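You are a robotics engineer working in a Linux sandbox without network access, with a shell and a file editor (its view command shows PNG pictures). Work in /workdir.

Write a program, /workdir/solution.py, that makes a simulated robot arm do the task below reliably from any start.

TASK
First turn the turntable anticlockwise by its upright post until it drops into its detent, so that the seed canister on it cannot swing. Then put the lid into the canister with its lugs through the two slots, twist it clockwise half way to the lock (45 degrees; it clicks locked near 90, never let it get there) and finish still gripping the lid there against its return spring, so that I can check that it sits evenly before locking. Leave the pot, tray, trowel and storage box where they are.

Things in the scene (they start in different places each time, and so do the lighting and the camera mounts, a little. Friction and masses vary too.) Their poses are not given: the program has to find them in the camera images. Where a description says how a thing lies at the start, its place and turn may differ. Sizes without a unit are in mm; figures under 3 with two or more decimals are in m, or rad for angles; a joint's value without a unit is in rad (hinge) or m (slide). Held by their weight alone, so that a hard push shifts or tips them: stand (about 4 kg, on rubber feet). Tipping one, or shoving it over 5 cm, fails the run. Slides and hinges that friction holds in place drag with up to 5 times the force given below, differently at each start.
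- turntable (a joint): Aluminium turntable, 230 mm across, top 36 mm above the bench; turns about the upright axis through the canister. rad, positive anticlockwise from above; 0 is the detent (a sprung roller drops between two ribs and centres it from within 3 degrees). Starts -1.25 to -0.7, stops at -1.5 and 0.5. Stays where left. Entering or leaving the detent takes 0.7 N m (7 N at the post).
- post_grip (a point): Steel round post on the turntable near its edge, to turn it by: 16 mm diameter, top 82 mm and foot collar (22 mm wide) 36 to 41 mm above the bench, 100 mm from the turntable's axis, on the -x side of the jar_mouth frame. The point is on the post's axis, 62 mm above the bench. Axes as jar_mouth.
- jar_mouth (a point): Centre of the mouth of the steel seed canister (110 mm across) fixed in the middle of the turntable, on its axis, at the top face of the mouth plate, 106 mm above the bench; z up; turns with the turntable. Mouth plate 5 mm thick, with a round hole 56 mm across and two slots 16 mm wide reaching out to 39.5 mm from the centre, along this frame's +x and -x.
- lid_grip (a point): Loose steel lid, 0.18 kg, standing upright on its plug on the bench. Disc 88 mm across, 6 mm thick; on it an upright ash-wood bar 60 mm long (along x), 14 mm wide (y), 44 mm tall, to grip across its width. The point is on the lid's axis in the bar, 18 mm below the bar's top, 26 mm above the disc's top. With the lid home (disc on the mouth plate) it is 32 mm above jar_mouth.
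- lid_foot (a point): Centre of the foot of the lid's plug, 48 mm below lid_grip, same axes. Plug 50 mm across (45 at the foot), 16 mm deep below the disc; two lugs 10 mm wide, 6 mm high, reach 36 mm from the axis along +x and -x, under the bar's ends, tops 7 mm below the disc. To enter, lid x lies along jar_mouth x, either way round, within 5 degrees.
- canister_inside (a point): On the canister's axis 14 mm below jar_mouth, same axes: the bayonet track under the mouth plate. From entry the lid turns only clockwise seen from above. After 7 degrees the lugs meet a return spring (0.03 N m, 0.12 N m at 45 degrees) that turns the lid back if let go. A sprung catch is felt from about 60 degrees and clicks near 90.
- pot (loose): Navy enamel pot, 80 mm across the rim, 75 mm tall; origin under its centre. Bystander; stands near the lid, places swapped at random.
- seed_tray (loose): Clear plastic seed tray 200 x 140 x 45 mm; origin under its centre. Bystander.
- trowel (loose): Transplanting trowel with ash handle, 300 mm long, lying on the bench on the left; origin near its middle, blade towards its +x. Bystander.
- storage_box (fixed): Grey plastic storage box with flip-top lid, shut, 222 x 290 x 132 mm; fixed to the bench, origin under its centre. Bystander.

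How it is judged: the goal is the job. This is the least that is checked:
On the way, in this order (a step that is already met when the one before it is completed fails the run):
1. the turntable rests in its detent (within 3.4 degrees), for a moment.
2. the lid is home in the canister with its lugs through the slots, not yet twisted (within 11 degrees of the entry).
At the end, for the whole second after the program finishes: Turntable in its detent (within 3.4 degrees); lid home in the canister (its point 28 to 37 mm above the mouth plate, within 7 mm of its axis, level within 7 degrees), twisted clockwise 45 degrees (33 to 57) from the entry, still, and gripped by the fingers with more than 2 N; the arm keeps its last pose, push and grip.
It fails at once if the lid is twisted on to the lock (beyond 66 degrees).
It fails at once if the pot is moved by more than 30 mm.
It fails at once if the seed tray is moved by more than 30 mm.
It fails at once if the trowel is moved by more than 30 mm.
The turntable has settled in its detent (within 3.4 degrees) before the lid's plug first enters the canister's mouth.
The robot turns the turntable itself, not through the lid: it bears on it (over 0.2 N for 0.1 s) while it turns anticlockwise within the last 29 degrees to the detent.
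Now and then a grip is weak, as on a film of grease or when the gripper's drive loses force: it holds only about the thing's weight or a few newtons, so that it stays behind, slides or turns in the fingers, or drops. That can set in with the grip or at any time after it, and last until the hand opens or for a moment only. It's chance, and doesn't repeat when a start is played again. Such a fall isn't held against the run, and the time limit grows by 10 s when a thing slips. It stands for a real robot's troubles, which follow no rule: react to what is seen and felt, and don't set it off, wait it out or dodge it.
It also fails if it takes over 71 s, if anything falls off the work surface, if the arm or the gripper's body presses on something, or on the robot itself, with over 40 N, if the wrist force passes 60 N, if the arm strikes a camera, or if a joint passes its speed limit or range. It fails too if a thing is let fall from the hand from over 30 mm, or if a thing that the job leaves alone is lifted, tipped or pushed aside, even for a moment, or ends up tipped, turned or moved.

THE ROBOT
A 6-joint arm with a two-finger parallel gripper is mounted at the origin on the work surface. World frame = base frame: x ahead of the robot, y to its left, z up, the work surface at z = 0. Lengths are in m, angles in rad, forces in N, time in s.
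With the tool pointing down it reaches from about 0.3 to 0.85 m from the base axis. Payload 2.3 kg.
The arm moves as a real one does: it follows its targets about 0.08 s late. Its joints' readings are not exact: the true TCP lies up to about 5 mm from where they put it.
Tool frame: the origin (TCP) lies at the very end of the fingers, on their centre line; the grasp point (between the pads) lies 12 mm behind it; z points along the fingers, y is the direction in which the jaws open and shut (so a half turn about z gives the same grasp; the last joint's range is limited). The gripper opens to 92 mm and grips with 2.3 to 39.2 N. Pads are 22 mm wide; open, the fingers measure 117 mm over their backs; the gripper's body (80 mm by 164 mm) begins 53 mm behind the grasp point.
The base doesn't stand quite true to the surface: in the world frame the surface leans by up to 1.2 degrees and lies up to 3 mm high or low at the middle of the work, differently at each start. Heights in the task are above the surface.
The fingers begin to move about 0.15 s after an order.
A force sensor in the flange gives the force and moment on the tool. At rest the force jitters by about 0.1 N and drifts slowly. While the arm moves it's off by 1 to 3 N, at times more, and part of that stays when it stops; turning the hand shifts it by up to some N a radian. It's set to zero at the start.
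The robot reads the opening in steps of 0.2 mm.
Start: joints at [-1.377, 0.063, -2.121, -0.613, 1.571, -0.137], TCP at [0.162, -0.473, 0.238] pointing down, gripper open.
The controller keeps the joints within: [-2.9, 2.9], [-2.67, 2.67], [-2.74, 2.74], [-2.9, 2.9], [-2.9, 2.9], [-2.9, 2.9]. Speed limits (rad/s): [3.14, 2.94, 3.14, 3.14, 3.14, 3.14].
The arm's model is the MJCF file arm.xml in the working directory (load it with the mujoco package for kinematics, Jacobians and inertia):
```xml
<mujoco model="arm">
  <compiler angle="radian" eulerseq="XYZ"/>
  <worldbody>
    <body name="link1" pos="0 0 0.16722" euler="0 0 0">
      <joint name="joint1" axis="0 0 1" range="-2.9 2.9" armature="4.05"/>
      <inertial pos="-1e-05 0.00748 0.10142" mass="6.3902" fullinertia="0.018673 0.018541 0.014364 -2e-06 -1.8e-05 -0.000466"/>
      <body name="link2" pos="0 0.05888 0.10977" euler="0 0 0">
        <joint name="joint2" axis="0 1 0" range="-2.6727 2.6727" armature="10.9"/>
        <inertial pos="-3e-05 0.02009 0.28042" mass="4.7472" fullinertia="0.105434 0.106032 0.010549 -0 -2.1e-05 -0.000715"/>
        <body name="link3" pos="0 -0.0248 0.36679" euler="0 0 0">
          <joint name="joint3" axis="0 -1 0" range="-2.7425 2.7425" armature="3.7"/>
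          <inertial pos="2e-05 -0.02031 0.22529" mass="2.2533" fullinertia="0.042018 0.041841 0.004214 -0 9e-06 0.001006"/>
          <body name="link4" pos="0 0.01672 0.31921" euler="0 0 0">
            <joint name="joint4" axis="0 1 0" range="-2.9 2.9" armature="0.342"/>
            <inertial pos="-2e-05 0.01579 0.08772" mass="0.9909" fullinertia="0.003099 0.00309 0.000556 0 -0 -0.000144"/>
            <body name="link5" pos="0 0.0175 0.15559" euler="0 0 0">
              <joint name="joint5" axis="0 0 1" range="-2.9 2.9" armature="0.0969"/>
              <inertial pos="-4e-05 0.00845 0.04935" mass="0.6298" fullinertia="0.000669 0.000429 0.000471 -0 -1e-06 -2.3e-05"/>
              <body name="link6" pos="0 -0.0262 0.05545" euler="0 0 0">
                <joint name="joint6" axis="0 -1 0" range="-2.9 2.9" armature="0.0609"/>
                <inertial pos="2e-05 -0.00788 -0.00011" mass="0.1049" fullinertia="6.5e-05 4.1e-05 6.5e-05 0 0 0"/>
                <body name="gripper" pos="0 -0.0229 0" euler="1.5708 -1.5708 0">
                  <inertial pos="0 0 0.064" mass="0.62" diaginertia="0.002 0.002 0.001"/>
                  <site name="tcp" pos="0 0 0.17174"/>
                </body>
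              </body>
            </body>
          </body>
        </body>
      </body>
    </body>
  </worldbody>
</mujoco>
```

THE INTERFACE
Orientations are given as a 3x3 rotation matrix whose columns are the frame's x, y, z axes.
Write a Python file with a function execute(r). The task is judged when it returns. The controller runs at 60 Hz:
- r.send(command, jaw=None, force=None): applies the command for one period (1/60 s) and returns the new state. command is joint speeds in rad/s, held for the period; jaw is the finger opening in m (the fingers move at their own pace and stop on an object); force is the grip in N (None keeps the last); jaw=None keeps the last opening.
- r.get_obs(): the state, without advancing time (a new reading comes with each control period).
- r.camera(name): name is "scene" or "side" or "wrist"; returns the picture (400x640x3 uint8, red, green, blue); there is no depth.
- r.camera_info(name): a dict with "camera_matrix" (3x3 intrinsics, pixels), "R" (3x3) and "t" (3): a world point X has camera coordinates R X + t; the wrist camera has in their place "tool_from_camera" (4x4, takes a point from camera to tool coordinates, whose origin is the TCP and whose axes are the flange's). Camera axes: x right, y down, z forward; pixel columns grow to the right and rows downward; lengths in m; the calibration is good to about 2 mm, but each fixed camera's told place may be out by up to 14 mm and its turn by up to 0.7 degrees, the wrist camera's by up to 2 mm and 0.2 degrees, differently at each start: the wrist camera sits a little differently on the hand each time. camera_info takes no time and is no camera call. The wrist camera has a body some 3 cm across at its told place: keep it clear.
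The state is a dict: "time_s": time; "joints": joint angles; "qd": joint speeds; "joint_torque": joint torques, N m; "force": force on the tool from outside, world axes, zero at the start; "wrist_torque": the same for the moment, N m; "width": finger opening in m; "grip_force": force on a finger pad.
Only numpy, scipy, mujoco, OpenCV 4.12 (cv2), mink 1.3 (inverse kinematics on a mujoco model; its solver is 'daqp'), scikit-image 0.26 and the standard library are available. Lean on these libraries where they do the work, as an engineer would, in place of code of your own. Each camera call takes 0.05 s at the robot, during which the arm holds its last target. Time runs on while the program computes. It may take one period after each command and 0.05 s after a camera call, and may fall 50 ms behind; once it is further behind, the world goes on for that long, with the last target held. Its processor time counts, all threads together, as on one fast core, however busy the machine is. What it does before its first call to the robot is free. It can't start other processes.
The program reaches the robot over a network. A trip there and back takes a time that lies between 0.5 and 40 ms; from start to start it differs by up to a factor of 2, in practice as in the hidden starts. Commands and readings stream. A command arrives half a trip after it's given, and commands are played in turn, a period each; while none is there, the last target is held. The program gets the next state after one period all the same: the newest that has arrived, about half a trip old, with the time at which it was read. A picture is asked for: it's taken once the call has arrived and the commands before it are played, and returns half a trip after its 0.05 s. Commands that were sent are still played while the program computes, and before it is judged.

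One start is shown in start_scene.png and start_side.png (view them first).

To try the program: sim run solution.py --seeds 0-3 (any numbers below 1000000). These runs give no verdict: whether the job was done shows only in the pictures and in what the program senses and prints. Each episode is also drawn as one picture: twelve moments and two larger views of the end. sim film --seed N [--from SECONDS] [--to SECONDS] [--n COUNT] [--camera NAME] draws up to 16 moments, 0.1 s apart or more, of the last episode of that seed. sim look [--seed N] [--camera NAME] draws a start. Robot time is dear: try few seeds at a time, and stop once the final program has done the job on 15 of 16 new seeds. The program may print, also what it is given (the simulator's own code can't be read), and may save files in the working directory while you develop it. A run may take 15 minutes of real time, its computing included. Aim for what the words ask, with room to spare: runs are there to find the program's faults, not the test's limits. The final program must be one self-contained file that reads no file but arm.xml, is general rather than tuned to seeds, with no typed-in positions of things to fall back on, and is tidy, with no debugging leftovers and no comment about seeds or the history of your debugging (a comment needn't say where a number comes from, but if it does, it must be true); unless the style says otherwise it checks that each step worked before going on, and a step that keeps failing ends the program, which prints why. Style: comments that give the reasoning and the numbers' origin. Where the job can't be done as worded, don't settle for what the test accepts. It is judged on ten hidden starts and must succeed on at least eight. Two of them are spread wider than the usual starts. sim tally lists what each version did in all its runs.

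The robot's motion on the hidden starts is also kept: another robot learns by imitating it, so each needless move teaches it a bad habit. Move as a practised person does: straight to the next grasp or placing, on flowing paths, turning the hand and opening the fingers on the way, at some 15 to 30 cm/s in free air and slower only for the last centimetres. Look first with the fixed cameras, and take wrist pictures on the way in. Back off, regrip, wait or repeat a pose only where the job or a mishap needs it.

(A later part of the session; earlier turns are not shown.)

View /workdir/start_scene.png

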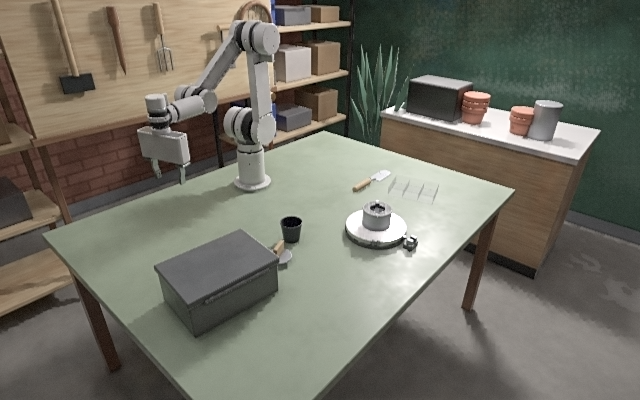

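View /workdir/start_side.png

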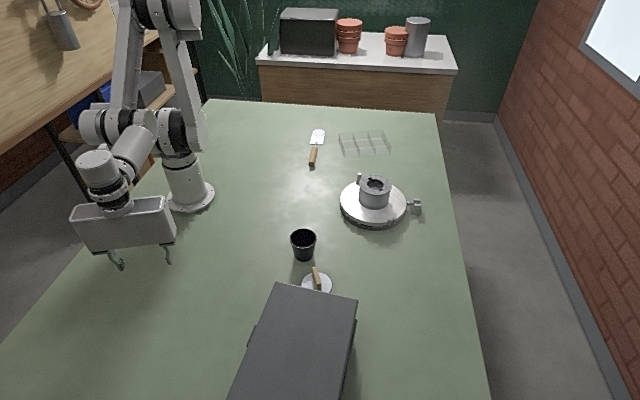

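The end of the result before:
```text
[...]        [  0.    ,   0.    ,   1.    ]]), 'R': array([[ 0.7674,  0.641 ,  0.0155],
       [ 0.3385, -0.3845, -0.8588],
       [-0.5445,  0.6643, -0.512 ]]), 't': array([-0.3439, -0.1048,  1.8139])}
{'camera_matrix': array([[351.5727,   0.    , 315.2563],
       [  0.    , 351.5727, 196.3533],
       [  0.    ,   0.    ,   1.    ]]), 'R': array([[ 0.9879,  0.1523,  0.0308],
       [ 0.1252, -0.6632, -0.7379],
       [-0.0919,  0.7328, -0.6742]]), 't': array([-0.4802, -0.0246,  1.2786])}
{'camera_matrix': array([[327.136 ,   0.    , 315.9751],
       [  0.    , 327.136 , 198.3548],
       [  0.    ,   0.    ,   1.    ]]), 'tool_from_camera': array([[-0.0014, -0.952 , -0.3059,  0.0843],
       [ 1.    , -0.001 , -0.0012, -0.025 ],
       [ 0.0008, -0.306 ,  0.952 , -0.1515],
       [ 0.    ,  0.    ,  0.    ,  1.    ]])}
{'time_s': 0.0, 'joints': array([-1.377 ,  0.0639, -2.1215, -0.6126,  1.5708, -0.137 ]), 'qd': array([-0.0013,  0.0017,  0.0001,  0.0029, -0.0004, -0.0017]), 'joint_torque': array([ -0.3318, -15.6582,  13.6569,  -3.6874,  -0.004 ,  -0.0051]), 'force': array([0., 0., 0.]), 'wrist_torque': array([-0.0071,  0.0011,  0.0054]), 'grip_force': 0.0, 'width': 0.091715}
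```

```bash
cd /workdir/d; i=0; for t in 60.870 60.030 59.850 59.832 65.767 65.537 65.563 66.764 71.299 71.707 71.316 72.669; do mv s_17992144$t.pkl s$i.pkl; i=$((i+1)); done; cd ..; cat > v1.py <<'E'
import pickle,cv2,numpy as np
def ortho(img,info,z,x0=.2,x1=.95,y0=-.6,y1=.6,res=.0025):
    X,Y=np.meshgrid(np.arange(x0,x1,res),np.arange(y1,y0,-res))
    P=np.stack([X,Y,0*X+z],-1)@info['R'].T+info['t']
    u=P@info['camera_matrix'].T;u=(u[...,:2]/u[...,2:]).astype('f4')
    return cv2.remap(img,u,None,cv2.INTER_LINEAR)
D=[pickle.load(open(f'd/s{i}.pkl','rb')) for i in range(12)]
for n in('side','scene'):
    I=[ortho(*d[n],.03) for d in D]
    cv2.imwrite(f'm_{n}.png',np.vstack([np.hstack(I[:6]),np.hstack(I[6:])])[...,::-1])
    for d in D[:4]: print(-d[n][1]['R'].T@d[n][1]['t'])
I=[cv2.resize(d['side'][0][110:330,230:450],None,fx=2,fy=2,interpolation=cv2.INTER_CUBIC) for d in D]
cv2.imwrite('m.png',np.vstack([np.hstack(I[i:i+4]) for i in(0,4,8)])[...,::-1])
E
python3 v1.py
```

View /workdir/m.png

View /workdir/m_side.png

```text
[ 0.59512271 -0.90292131  0.86018797]
[ 0.62582006 -0.89574359  0.8625301 ]
[ 0.59568035 -0.89288677  0.86145097]
[ 0.59496664 -0.88007299  0.85870798]
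[ 1.31455923 -1.06378223  0.83923838]
[ 1.3156997  -1.0303748   0.82834126]
[ 1.28129474 -1.03319592  0.82329428]
[ 1.28715655 -1.02492908  0.84401334]
```

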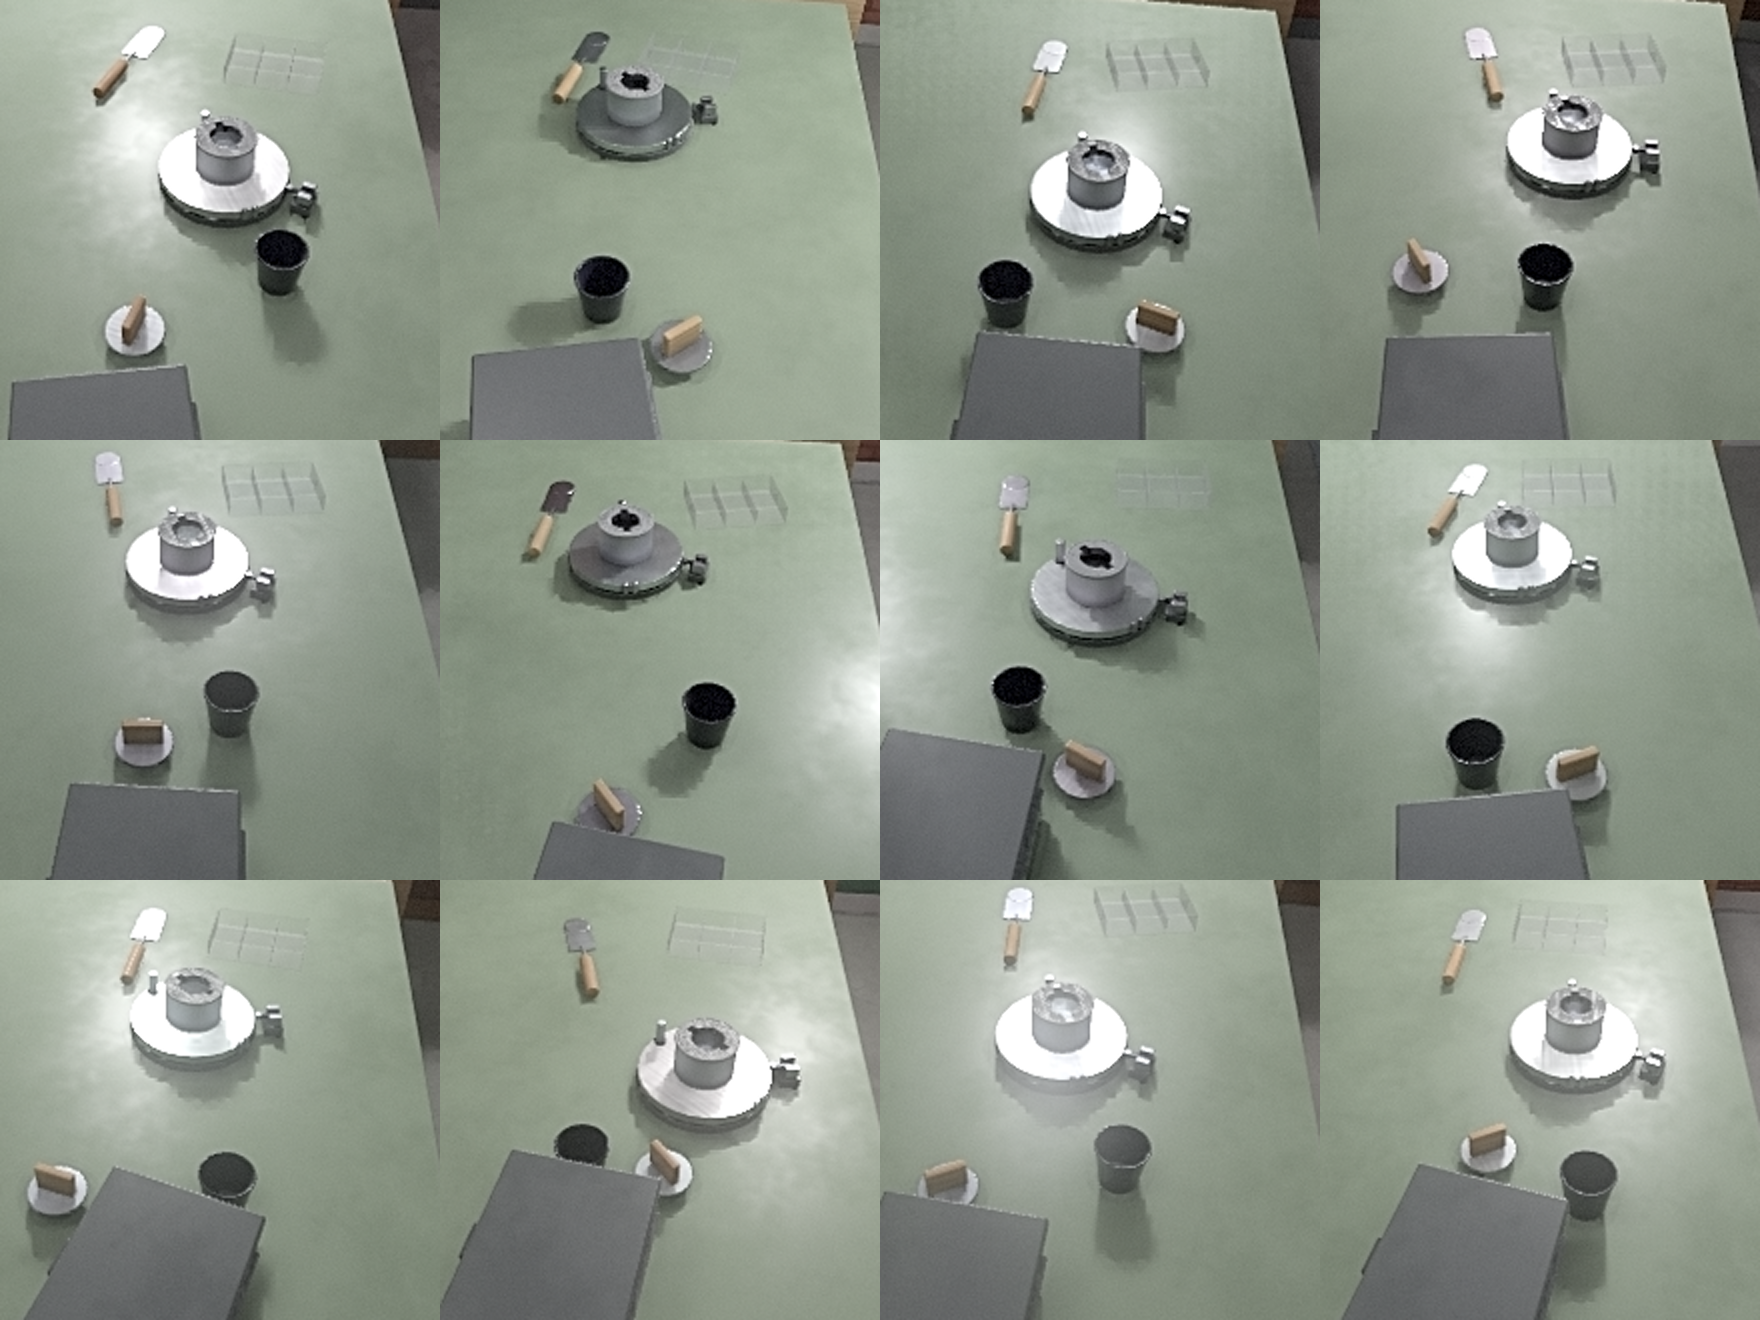

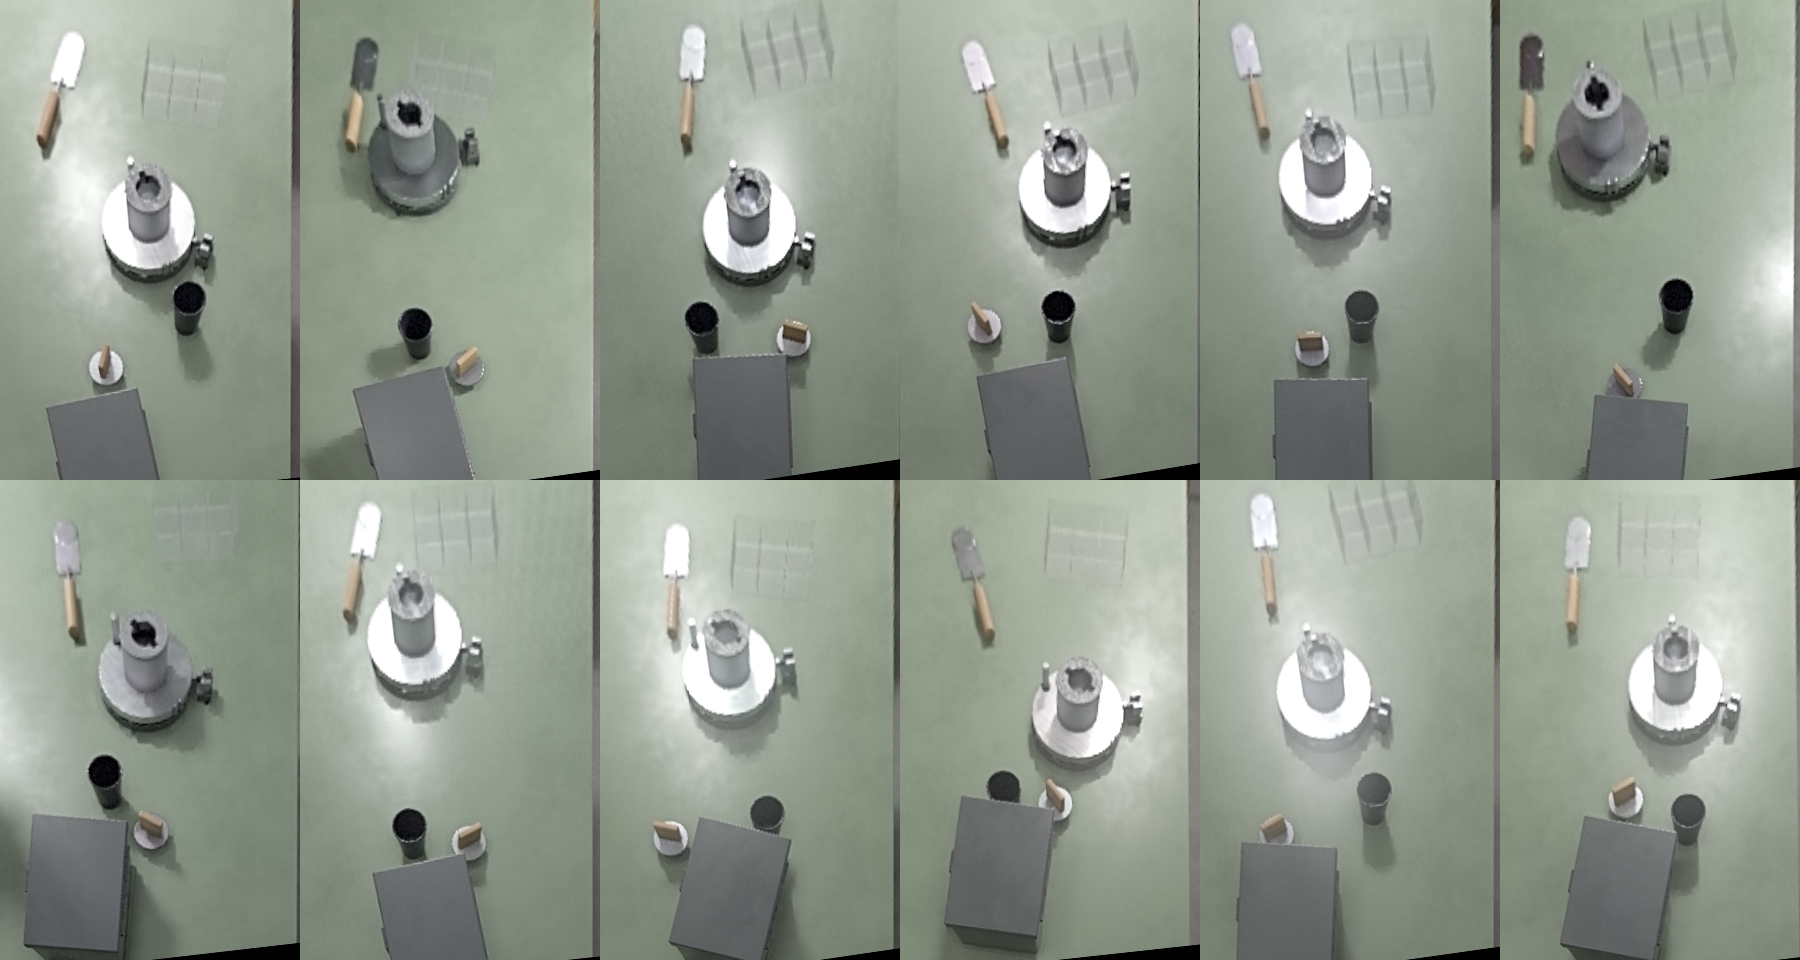

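```bash
cd /workdir; cat > c1.py <<'E'
import cv2,numpy as np
cv2.setNumThreads(1)
class View:
    def __init__(s,img,K,R,t):
        s.rgb=img;s.K=K;s.R=R;s.t=t;s.eye=-R.T@t
        lab=cv2.cvtColor(img,cv2.COLOR_RGB2LAB).astype('f4')
        s.lab=cv2.GaussianBlur((lab-np.float32([0,128,128]))*np.float32([1,3,3]),(0,0),.7)
    def project(s,P):
        u=(P@s.R.T+s.t)@s.K.T
        return u[...,:2]/u[...,2:]
    def at(s,P):
        return cv2.remap(s.lab,s.project(P).astype('f4'),None,cv2.INTER_LINEAR,borderMode=cv2.BORDER_REPLICATE)
def grid(lo,hi,step):
    X,Y=np.meshgrid(np.arange(lo[0],hi[0],step),np.arange(lo[1],hi[1],step))
    return np.stack([X,Y,0*X],-1)
def votes(v,G,z,rad):
    step=G[0,1,0]-G[0,0,0]
    I=v.at(G+[0,0,z])
    gx=cv2.Sobel(I,-1,1,0,scale=1/8);gy=cv2.Sobel(I,-1,0,1,scale=1/8)
    xx,yy,xy=(gx*gx).sum(2),(gy*gy).sum(2),(gx*gy).sum(2)
    n=xx+yy+16
    k=int(rad/step)+3
    X,Y=np.meshgrid(*[np.arange(-k,k+1)]*2)
    w=np.exp(-.5*(np.hypot(X,Y)-rad/step)**2);w/=w.sum();a=2*np.arctan2(Y,X)
    return cv2.filter2D((xx-yy)/n,-1,w*np.cos(a),borderType=0)+cv2.filter2D(2*xy/n,-1,w*np.sin(a),borderType=0)
def table(V):
    G=grid((.15,-.6),(.95,.6),.005)
    S=sum(votes(v,G,.036,.115)+.5*votes(v,G,.106,.055) for v in V)
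    S=cv2.GaussianBlur(S,(0,0),1)
    i=np.unravel_index(S.argmax(),S.shape);c=G[i]
    return c,S[i],S[np.linalg.norm(G-c,axis=2)>.05].max()
def lid(V):
    G=grid((.15,-.6),(.95,.6),.005);S=0
    for v in V:
        I=v.at(G+[0,0,.045]);wood=((I[...,1]>3)&(I[...,2]>24)).astype('f4')
        S=S+np.minimum(cv2.blur(wood,(9,9))*4,1)*cv2.dilate(votes(v,G,.02,.044),np.ones((3,3)))
    i=np.unravel_index(S.argmax(),S.shape);c=G[i]
    return c,S[i],S[np.linalg.norm(G-c,axis=2)>.06].max()
if __name__=='__main__':
    import pickle,time
    for i in range(12):
        d=pickle.load(open(f'd/s{i}.pkl','rb'));t=time.time()
        V=[View(d[n][0],d[n][1]['camera_matrix'],d[n][1]['R'],d[n][1]['t']) for n in('side','scene')]
        f=lambda a:(a[0][:2].round(3),round(float(a[1]),2),round(float(a[2]),2))
        print(i,*f(table(V)),'|',*f(table(V[:1])),*f(table(V[1:])),'|',*f(lid(V)),round(time.time()-t,2))
E
python3 c1.py
python3 -c "
import mujoco,numpy as np
m=mujoco.MjModel.from_xml_path('arm.xml');d=mujoco.MjData(m);d.qpos[:]=[-1.377, 0.063, -2.121, -0.613, 1.571, -0.137];mujoco.mj_kinematics(m,d);print(d.site_xpos,d.site_xmat.reshape(3,3).round(3))"
```

```text
0 [0.57 0.04] 1.14 0.51 | [0.57  0.035] 0.78 0.44 [0.56 0.07] 0.71 0.3 | [ 0.47  -0.315] 0.97 0.31 0.34
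1 [0.485 0.21 ] 1.19 0.67 | [0.485 0.205] 0.68 0.48 [0.49  0.215] 0.57 0.36 | [ 0.62 -0.31] 1.06 0.27 0.18
2 [0.565 0.025] 1.18 0.74 | [0.57 0.03] 0.83 0.48 [0.545 0.035] 0.65 0.37 | [ 0.675 -0.24 ] 0.96 0.12 0.17
3 [0.61 0.12] 1.38 0.72 | [0.61  0.125] 0.75 0.48 [0.605 0.12 ] 0.68 0.44 | [ 0.405 -0.21 ] 1.01 0.33 0.17
4 [0.51 0.15] 1.31 0.68 | [0.515 0.15 ] 0.79 0.44 [0.5   0.165] 0.6 0.31 | [ 0.465 -0.25 ] 0.94 0.53 0.18
5 [0.455 0.235] 1.25 0.67 | [0.455 0.25 ] 0.7 0.41 [0.455 0.225] 0.71 0.32 | [ 0.515 -0.36 ] 0.55 0.36 0.17
6 [0.555 0.11 ] 1.25 0.74 | [0.56  0.115] 0.81 0.43 [0.545 0.105] 0.7 0.38 | [ 0.56 -0.28] 1.13 0.22 0.18
7 [0.485 0.205] 1.39 0.54 | [0.485 0.2  ] 0.75 0.39 [0.485 0.215] 0.72 0.34 | [ 0.62  -0.295] 1.01 0.19 0.18
8 [0.525 0.125] 0.85 0.63 | [0.52 0.12] 0.75 0.43 [0.56  0.105] 0.68 0.36 | [ 0.375 -0.29 ] 0.61 0.45 0.17
9 [0.645 0.015] 1.39 0.73 | [0.64  0.015] 0.8 0.52 [0.645 0.025] 0.67 0.46 | [ 0.585 -0.205] 0.81 0.11 0.18
10 [0.51  0.065] 1.3 0.44 | [0.51  0.065] 0.74 0.27 [0.515 0.06 ] 0.61 0.3 | [ 0.385 -0.275] 0.59 0.08 0.17
11 [0.63  0.045] 1.05 0.63 | [0.635 0.085] 0.75 0.42 [0.625 0.05 ] 0.64 0.36 | [ 0.505 -0.195] 0.92 0.16 0.17
[[ 0.162423   -0.47270878  0.23846708]] [[ 0.325 -0.946  0.   ]
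 [-0.946 -0.325  0.   ]
 [-0.    -0.    -1.   ]]
```

```bash
cd /workdir; (sed '/^if __name__/,$d' c1.py; cat <<'E'
import mujoco,mink,pickle,time
m=mujoco.MjModel.from_xml_path('arm.xml');d=mujoco.MjData(m)
def fk(q):
    d.qpos[:]=q;mujoco.mj_kinematics(m,d);T=np.eye(4);T[:3,:3]=d.site_xmat.reshape(3,3);T[:3,3]=d.site_xpos[0];return T
def execute(r):
    cfg=mink.Configuration(m);task=mink.FrameTask('tcp','site',1.,.3)
    F={n:(r.camera(n),r.camera_info(n)) for n in('side','scene')}
    V=[View(a,b['camera_matrix'],b['R'],b['t']) for a,b in F.values()]
    c=table(V)[0];l=lid(V)[0]
    cfg.update(np.array(r.get_obs()['joints']));T=fk(cfg.q);cur=np.r_[T[:3,3],np.arctan2(T[1,0],T[0,0])]
    L=[];P=[]
    def go(g,dur):
        nonlocal cur
        n=int(dur*60)
        for i in range(1,n+1):
            s=i/n;s=s**3*(10-15*s+6*s*s);p=cur+(np.array(g)-cur)*s
            C,S=np.cos(p[3]),np.sin(p[3]);T=np.eye(4);T[:3,:3]=[[C,S,0],[S,-C,0],[0,0,-1]];T[:3,3]=p[:3]
            task.set_target(mink.SE3.from_matrix(T));v=mink.solve_ik(cfg,[task],1/60,'daqp',damping=1e-6);cfg.integrate_inplace(v,1/60)
            L.append((cfg.q.copy(),r.send(v,jaw=.04)))
        cur=np.array(g)
        o0=r.get_obs();im=r.camera('wrist');o1=r.get_obs()
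        for i in range(15):L.append((cfg.q.copy(),r.send(np.zeros(6))))
        o=r.get_obs();print(o0['time_s'],o1['time_s'],*[((fk(x['joints'])[:3,3]-cur[:3])*1e3).round(2) for x in(o0,o1,o)])
        P.append((r.camera('wrist'),fk(o['joints'])))
    u=lambda a:np.array([np.cos(a),np.sin(a)])
    go([*(c[:2]-.1*u(-1.1)),.19,-1.1],3)
    go([*(c[:2]-.1*u(-1.1)),.12,-1.1],.8)
    go([*(c[:2]-.1*u(-.1)),.15,-.1],1.2)
    go([*(c[:2]),.17,-.1],1.)
    go([*l[:2],.15,0],2)
    f=f'd/w_{c[0]:.3f}_{c[1]:.3f}.pkl';print(f)
    pickle.dump(dict(P=P,L=L,info=r.camera_info('wrist'),c=c,l=l),open(f,'wb'))
E
) > g2.py; sim run g2.py --seeds 0-1;  sim run g2.py --seeds 10; python3 -c "
import pickle,glob,cv2,numpy as np
D=[pickle.load(open(f,'rb')) for f in sorted(glob.glob('d/w_*'))]
cv2.imwrite('m.png',np.hstack([np.vstack([p[0] for p in d['P']]) for d in D])[...,::-1])"
```

View /workdir/m.png

```text
seed 0: ran (11.62 s, 0.14 s of it while the program computed)
  peaks (forces smoothed over 0.04 s; joint_speed as a share of its limit): {'wrist_N': 0.68, 'joint_speed': 0.56}
  printed:
    3.2833 3.3583 [ 0.09 -0.35  0.73] [ 0.2  -0.23  0.74] [ 0.43 -0.21  0.77]
    4.4833 4.5667 [-0.83 -0.06 -1.71] [-0.12  0.02 -1.46] [1.   0.15 1.72]
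    6.1 6.1833 [1.33 0.93 1.38] [0.94 0.49 1.18] [0.54 0.34 0.44]
    7.5167 7.5917 [ 0.87 -0.12  0.16] [ 0.9  -0.13  0.08] [ 0.5  -0.1   0.69]
    9.9167 9.9917 [0.33 0.16 0.59] [0.32 0.   0.57] [ 0.44 -0.1   0.69]
    d/w_0.570_0.040.pkl
seed 1: ran (11.6 s, 0.12 s of it while the program computed)
  peaks (forces smoothed over 0.04 s; joint_speed as a share of its limit): {'wrist_N': 0.67, 'joint_speed': 0.54}
  printed:
    3.2583 3.3417 [ 0.03 -0.3   0.84] [ 0.12 -0.16  0.82] [ 0.4  -0.02  0.81]
    4.475 4.5583 [-0.81 -0.36 -1.78] [-0.16 -0.03 -1.52] [0.88 0.51 1.71]
    6.0833 6.1583 [0.89 1.34 1.52] [0.62 0.86 1.31] [0.24 0.39 0.15]
    7.4833 7.5583 [0.89 0.13 0.32] [0.92 0.01 0.2 ] [ 0.64 -0.07  0.65]
    9.8833 9.9583 [-0.4  -0.11  0.19] [-0.23 -0.24  0.36] [-0.18 -0.27  0.44]
    d/w_0.485_0.210.pkl
seed 0 drawn, picture: /workdir/pics/film_14_0.png
seed 1 drawn, picture: /workdir/pics/film_14_1.png
2 run
seed 10: ran (11.62 s, 0.13 s of it while the program computed)
  peaks (forces smoothed over 0.04 s; joint_speed as a share of its limit): {'wrist_N': 0.66, 'joint_speed': 0.57}
  printed:
    3.275 3.3583 [-0.01 -0.42  0.55] [ 0.13 -0.26  0.61] [ 0.3  -0.23  0.56]
    4.4833 4.5583 [-1.3  -0.2  -2.11] [-0.66 -0.08 -2.09] [0.77 0.18 1.6 ]
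    6.0833 6.1667 [0.96 0.92 1.21] [0.55 0.48 0.96] [ 0.06  0.33 -0.01]
    7.5 7.5833 [ 0.52 -0.08 -0.08] [ 0.53 -0.1  -0.14] [ 0.2  -0.09  0.38]
    9.9083 9.9833 [-0.14  0.49  0.1 ] [-0.09  0.26  0.12] [0.1  0.09 0.29]
    d/w_0.510_0.065.pkl
seed 10 drawn, picture: /workdir/pics/film_15_10.png
1 run
```

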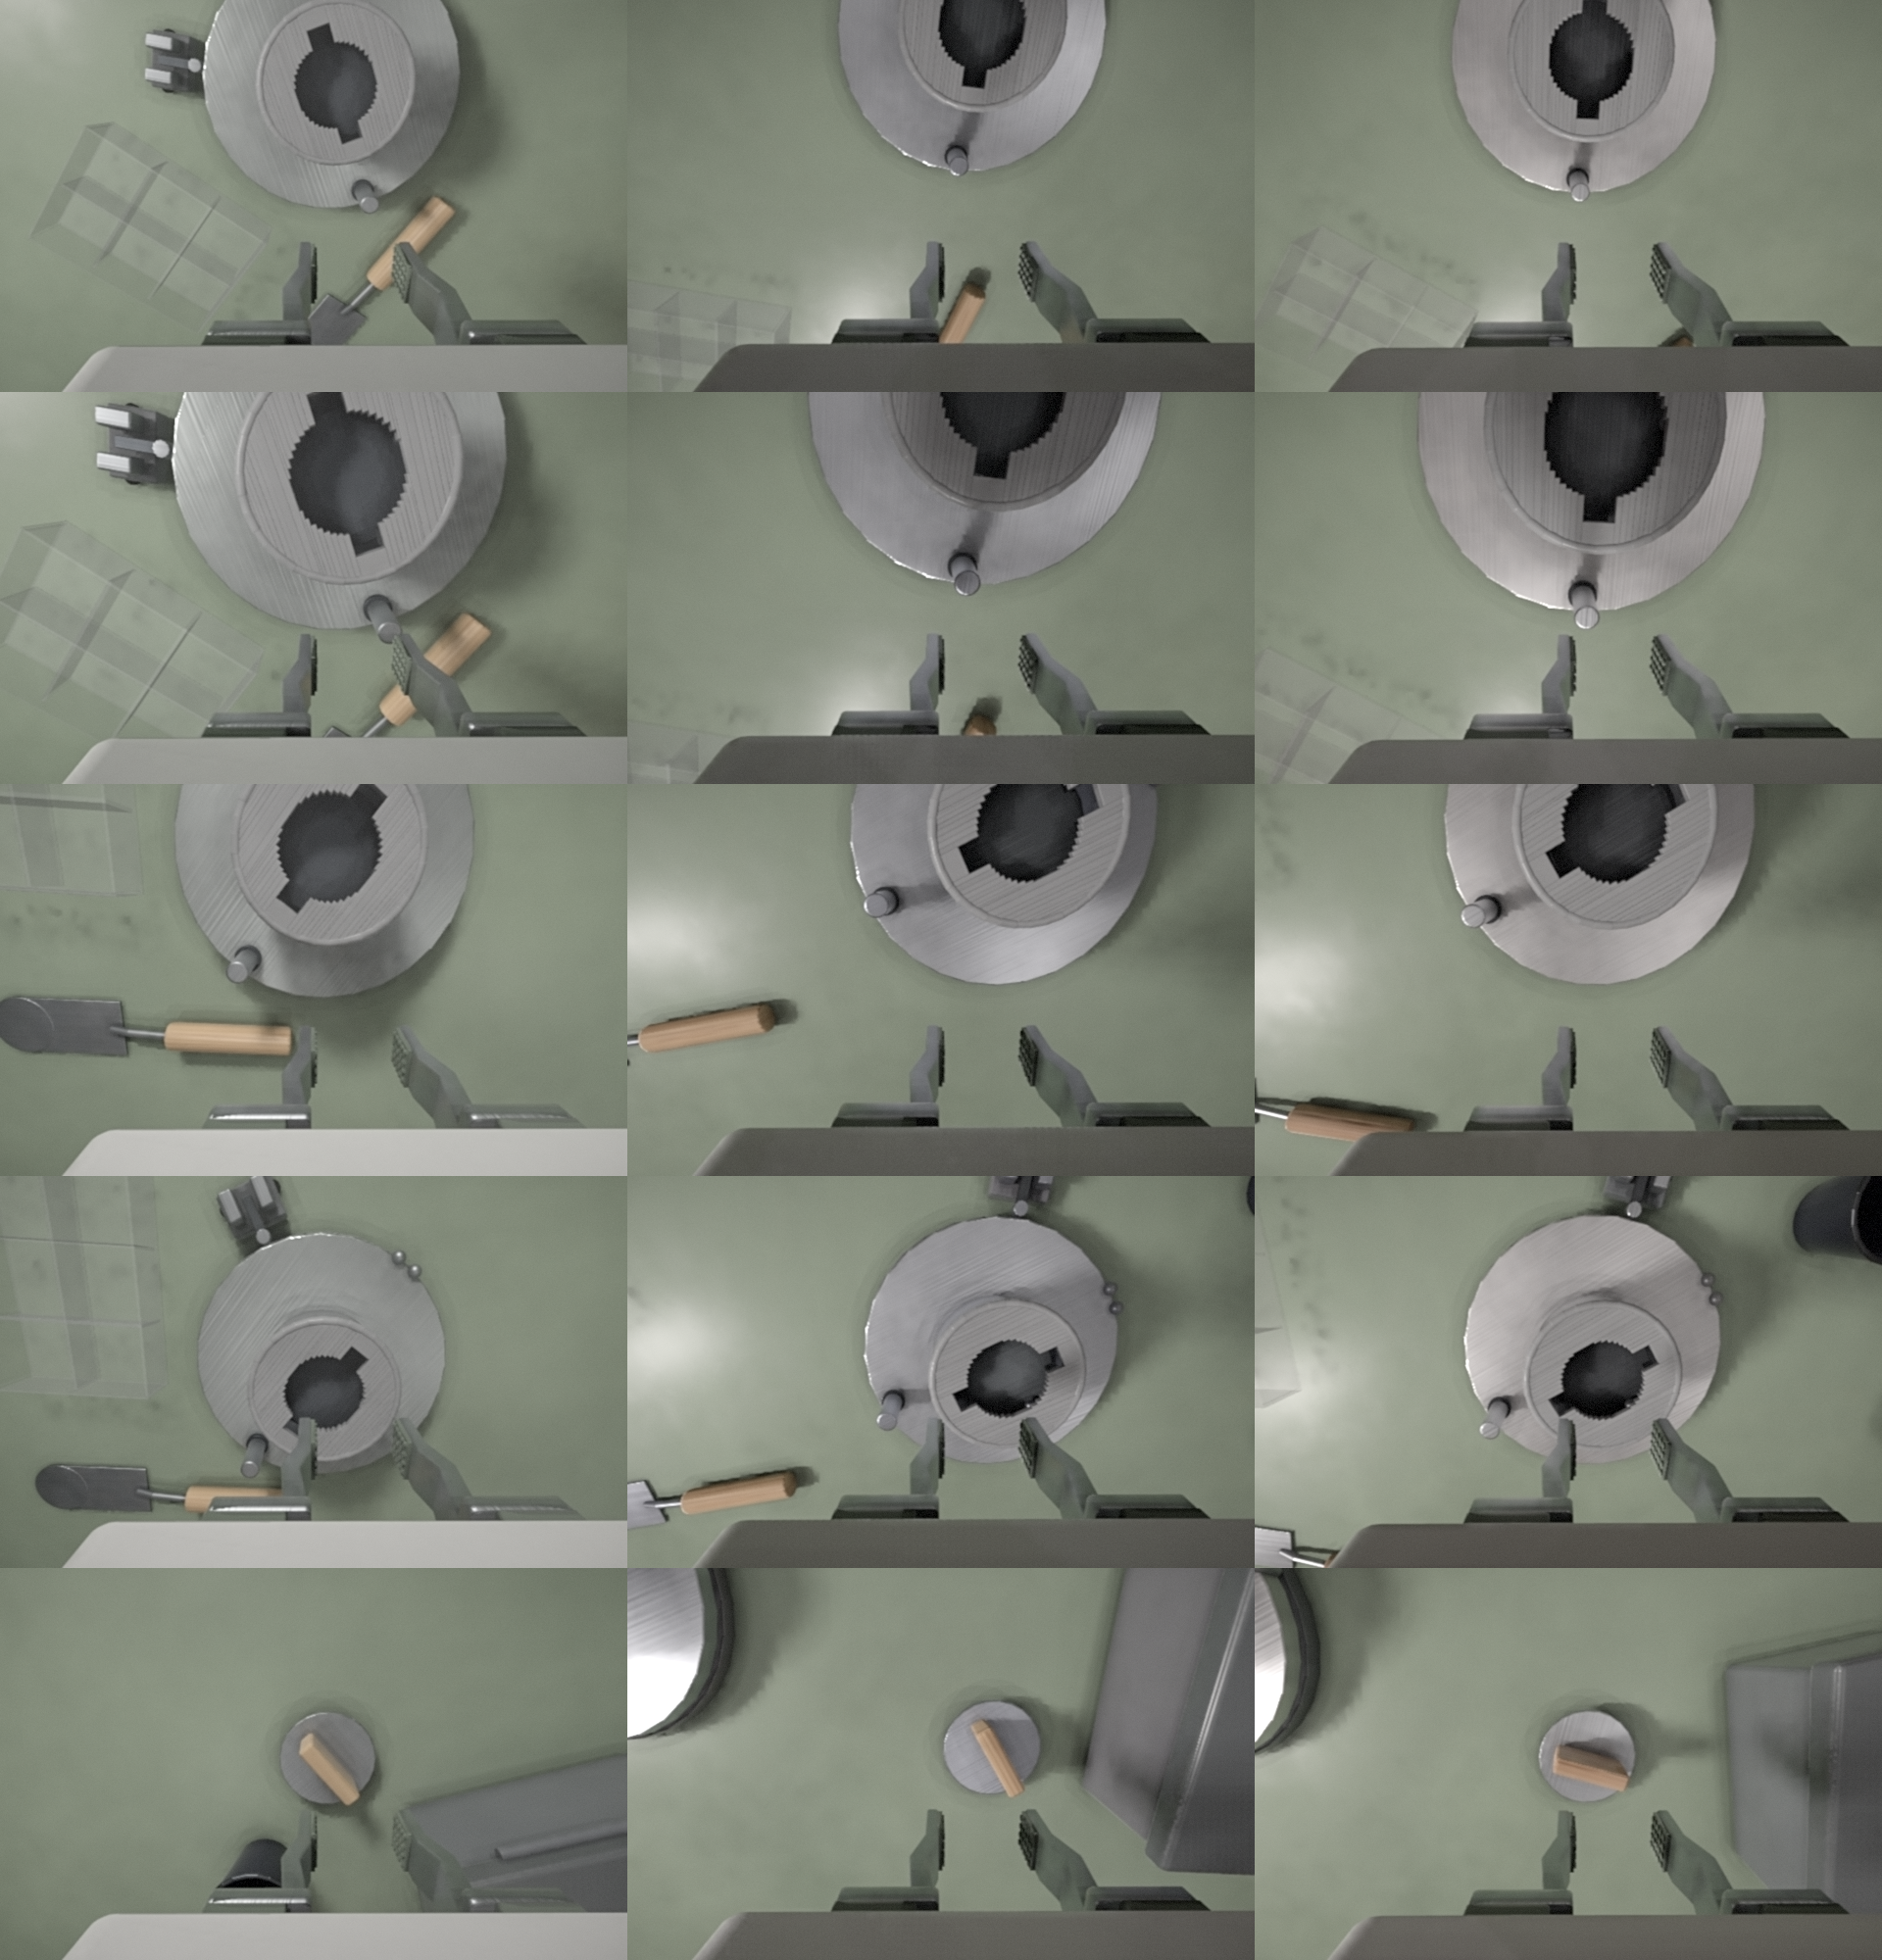

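```bash
cd /workdir; cat > v2.py <<'E'
from c1 import *
import pickle,glob
np.set_printoptions(precision=4,suppress=True,linewidth=150)
D=[pickle.load(open(f,'rb')) for f in sorted(glob.glob('d/w_*'))]
def wv(d,i):
    T=np.linalg.inv(d['P'][i][1]@d['info']['tool_from_camera']);return View(d['P'][i][0],d['info']['camera_matrix'],T[:3,:3],T[:3,3])
z=lambda im,x,y:cv2.resize(im[y:y+150,x:x+150],None,fx=4,fy=4,interpolation=cv2.INTER_CUBIC)
a=[z(D[0]['P'][1][0],70,0),z(D[0]['P'][1][0],280,20),z(D[0]['P'][3][0],190,0)]
b=[z(D[0]['P'][4][0],260,120),z(D[2]['P'][4][0],260,120),z(D[0]['P'][1][0],330,190)]
cv2.imwrite('m.png',np.vstack([np.hstack(a),np.hstack(b)])[...,::-1])
L=D[0]['L']
for i in range(190,270,3): print(i,round(L[i][1]['time_s'],3),(L[i][0]-L[190][0])[1:4],(L[i][1]['joints']-L[190][0])[1:4],L[i][1]['force'].round(1),L[i][1]['wrist_torque'].round(2))
for i in range(0,60,4):print(i,L[i][1]['width'])
F=np.array([l[1]['force'] for l in L]);print(F[::20].round(1).T)
E
python3 v2.py; python3 -c "import matplotlib"
```

View /workdir/m.png

```text
190 3.525 [0. 0. 0.] [-0.0015 -0.0004 -0.0008] [0.4 0.3 0.1] [ 0.   -0.01  0.  ]
193 3.575 [0. 0. 0.] [-0.0012  0.     -0.0008] [ 0.7  0.3 -0. ] [ 0.02  0.01 -0.  ]
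196 3.708 [ 0.0001 -0.0001 -0.0002] [-0.0005  0.0005 -0.0007] [ 0.6  0.6 -0.4] [0.01 0.   0.01]
199 3.758 [ 0.0015 -0.0009 -0.0024] [-0.0003  0.0006 -0.0007] [ 0.5  0.3 -0.4] [ 0.01 -0.01  0.  ]
202 3.808 [ 0.0055 -0.0033 -0.0088] [-0.      0.0006 -0.0007] [ 0.2  0.6 -0.2] [ 0.01 -0.    0.01]
205 3.858 [ 0.0129 -0.0075 -0.0205] [ 0.0011  0.0005 -0.0018] [ 0.2  0.6 -0.3] [0.   0.01 0.01]
208 3.908 [ 0.024  -0.0136 -0.0376] [ 0.0045 -0.0003 -0.0093] [-0.1  0.5  0.8] [ 0.02 -0.    0.01]
211 3.958 [ 0.0386 -0.0212 -0.0598] [ 0.0112 -0.0036 -0.0226] [-0.   0.6  0.3] [ 0.01 -0.    0.01]
214 4.008 [ 0.0562 -0.0295 -0.0857] [ 0.0219 -0.0097 -0.0404] [0.1 1.1 0.2] [ 0.01 -0.01  0.  ]
217 4.058 [ 0.076  -0.0381 -0.114 ] [ 0.0366 -0.0179 -0.0622] [1.  0.9 0.7] [ 0.01 -0.    0.01]
220 4.108 [ 0.0967 -0.0462 -0.1429] [ 0.0547 -0.0269 -0.0877] [1.1 0.7 0.4] [ 0.   -0.    0.02]
223 4.158 [ 0.1172 -0.0533 -0.1705] [ 0.0752 -0.036  -0.1154] [0.7 0.5 0.7] [-0.   -0.    0.01]
226 4.208 [ 0.1359 -0.0592 -0.1952] [ 0.0969 -0.0446 -0.1436] [ 0.9  0.2 -0.1] [ 0.01 -0.01  0.01]
229 4.258 [ 0.1518 -0.0638 -0.2156] [ 0.1185 -0.0521 -0.1704] [ 0.7 -0.3  0.2] [-0. -0.  0.]
232 4.308 [ 0.1638 -0.0669 -0.2307] [ 0.1385 -0.0583 -0.1944] [ 1.3  0.2 -0.4] [0.01 0.01 0.01]
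235 4.358 [ 0.1716 -0.0689 -0.2405] [ 0.1556 -0.063  -0.2141] [1.2 0.5 0.3] [ 0.02 -0.01  0.01]
238 4.408 [ 0.1754 -0.0698 -0.2452] [ 0.1687 -0.0662 -0.2288] [0.2 0.6 0.5] [0.01 0.   0.01]
241 4.458 [ 0.1764 -0.07   -0.2464] [ 0.1769 -0.0681 -0.2384] [ 0.4  0.2 -0. ] [ 0.   -0.01  0.01]
244 4.592 [ 0.1764 -0.07   -0.2464] [ 0.1787 -0.0689 -0.2462] [0.4 0.4 0.1] [ 0.02 -0.01  0.01]
247 4.642 [ 0.1764 -0.07   -0.2464] [ 0.1766 -0.0688 -0.2466] [0.7 0.3 0.4] [ 0.01 -0.02  0.01]
250 4.692 [ 0.1764 -0.07   -0.2464] [ 0.175  -0.0688 -0.2468] [ 0.5  0.2 -0.1] [ 0.01 -0.01  0.01]
253 4.742 [ 0.1764 -0.07   -0.2464] [ 0.1743 -0.0688 -0.2469] [ 0.8  0.5 -0. ] [ 0.01 -0.01  0.01]
256 4.792 [ 0.1764 -0.07   -0.2464] [ 0.1742 -0.0689 -0.2469] [ 0.3  0.7 -0. ] [ 0.   -0.01  0.  ]
259 4.917 [ 0.1764 -0.0701 -0.2464] [ 0.1743 -0.0689 -0.2469] [ 0.6  0.6 -0.2] [0.01 0.01 0.01]
262 4.967 [ 0.1757 -0.0708 -0.2465] [ 0.1745 -0.0689 -0.2469] [ 0.3  0.4 -0.2] [ 0.01 -0.01  0.01]
265 5.017 [ 0.1737 -0.0732 -0.2468] [ 0.1747 -0.0689 -0.2469] [0.4 0.5 0.1] [ 0.   -0.01  0.02]
268 5.067 [ 0.1697 -0.0777 -0.2474] [ 0.1747 -0.0693 -0.2471] [0.4 0.3 0.2] [ 0.03 -0.01  0.  ]
0 0.091715
4 0.091715
8 0.091715
12 0.089726
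16 0.082654
20 0.074477
24 0.065858
28 0.057018
32 0.048399000000000005
36 0.042211
40 0.040443
44 0.040222
48 0.040001
52 0.040001
56 0.040001
[[-0.1  0.1 -0.4  0.3 -0.9  1.9  1.6  0.3 -0.1  0.1  0.5  1.1  0.5  0.3  1.2  1.4  1.5  1.   1.   1.   1.3  1.3  1.   1.1  0.6  2.   1.6  1.1]
 [-0.1 -0.1  0.2  0.4  2.   1.5  0.8  1.   0.5  0.5  0.5  0.7  0.2  0.6  1.4  3.1  3.4  4.3  3.9  4.   3.6  3.8  5.1  4.7  3.5  3.9  4.1  4.5]
 [-0.3 -0.5 -0.   0.7 -1.2 -0.3  0.9  1.   0.4 -0.1  0.   0.4 -0.1  0.  -0.8 -0.7 -0.2 -0.2 -0.   0.5 -0.1  0.1 -0.6 -0.6 -1.3  0.7  0.5 -0.4]]
Traceback (most recent call last):
  File "<string>", line 1, in <module>
    import matplotlib
ModuleNotFoundError: No module named 'matplotlib'
```

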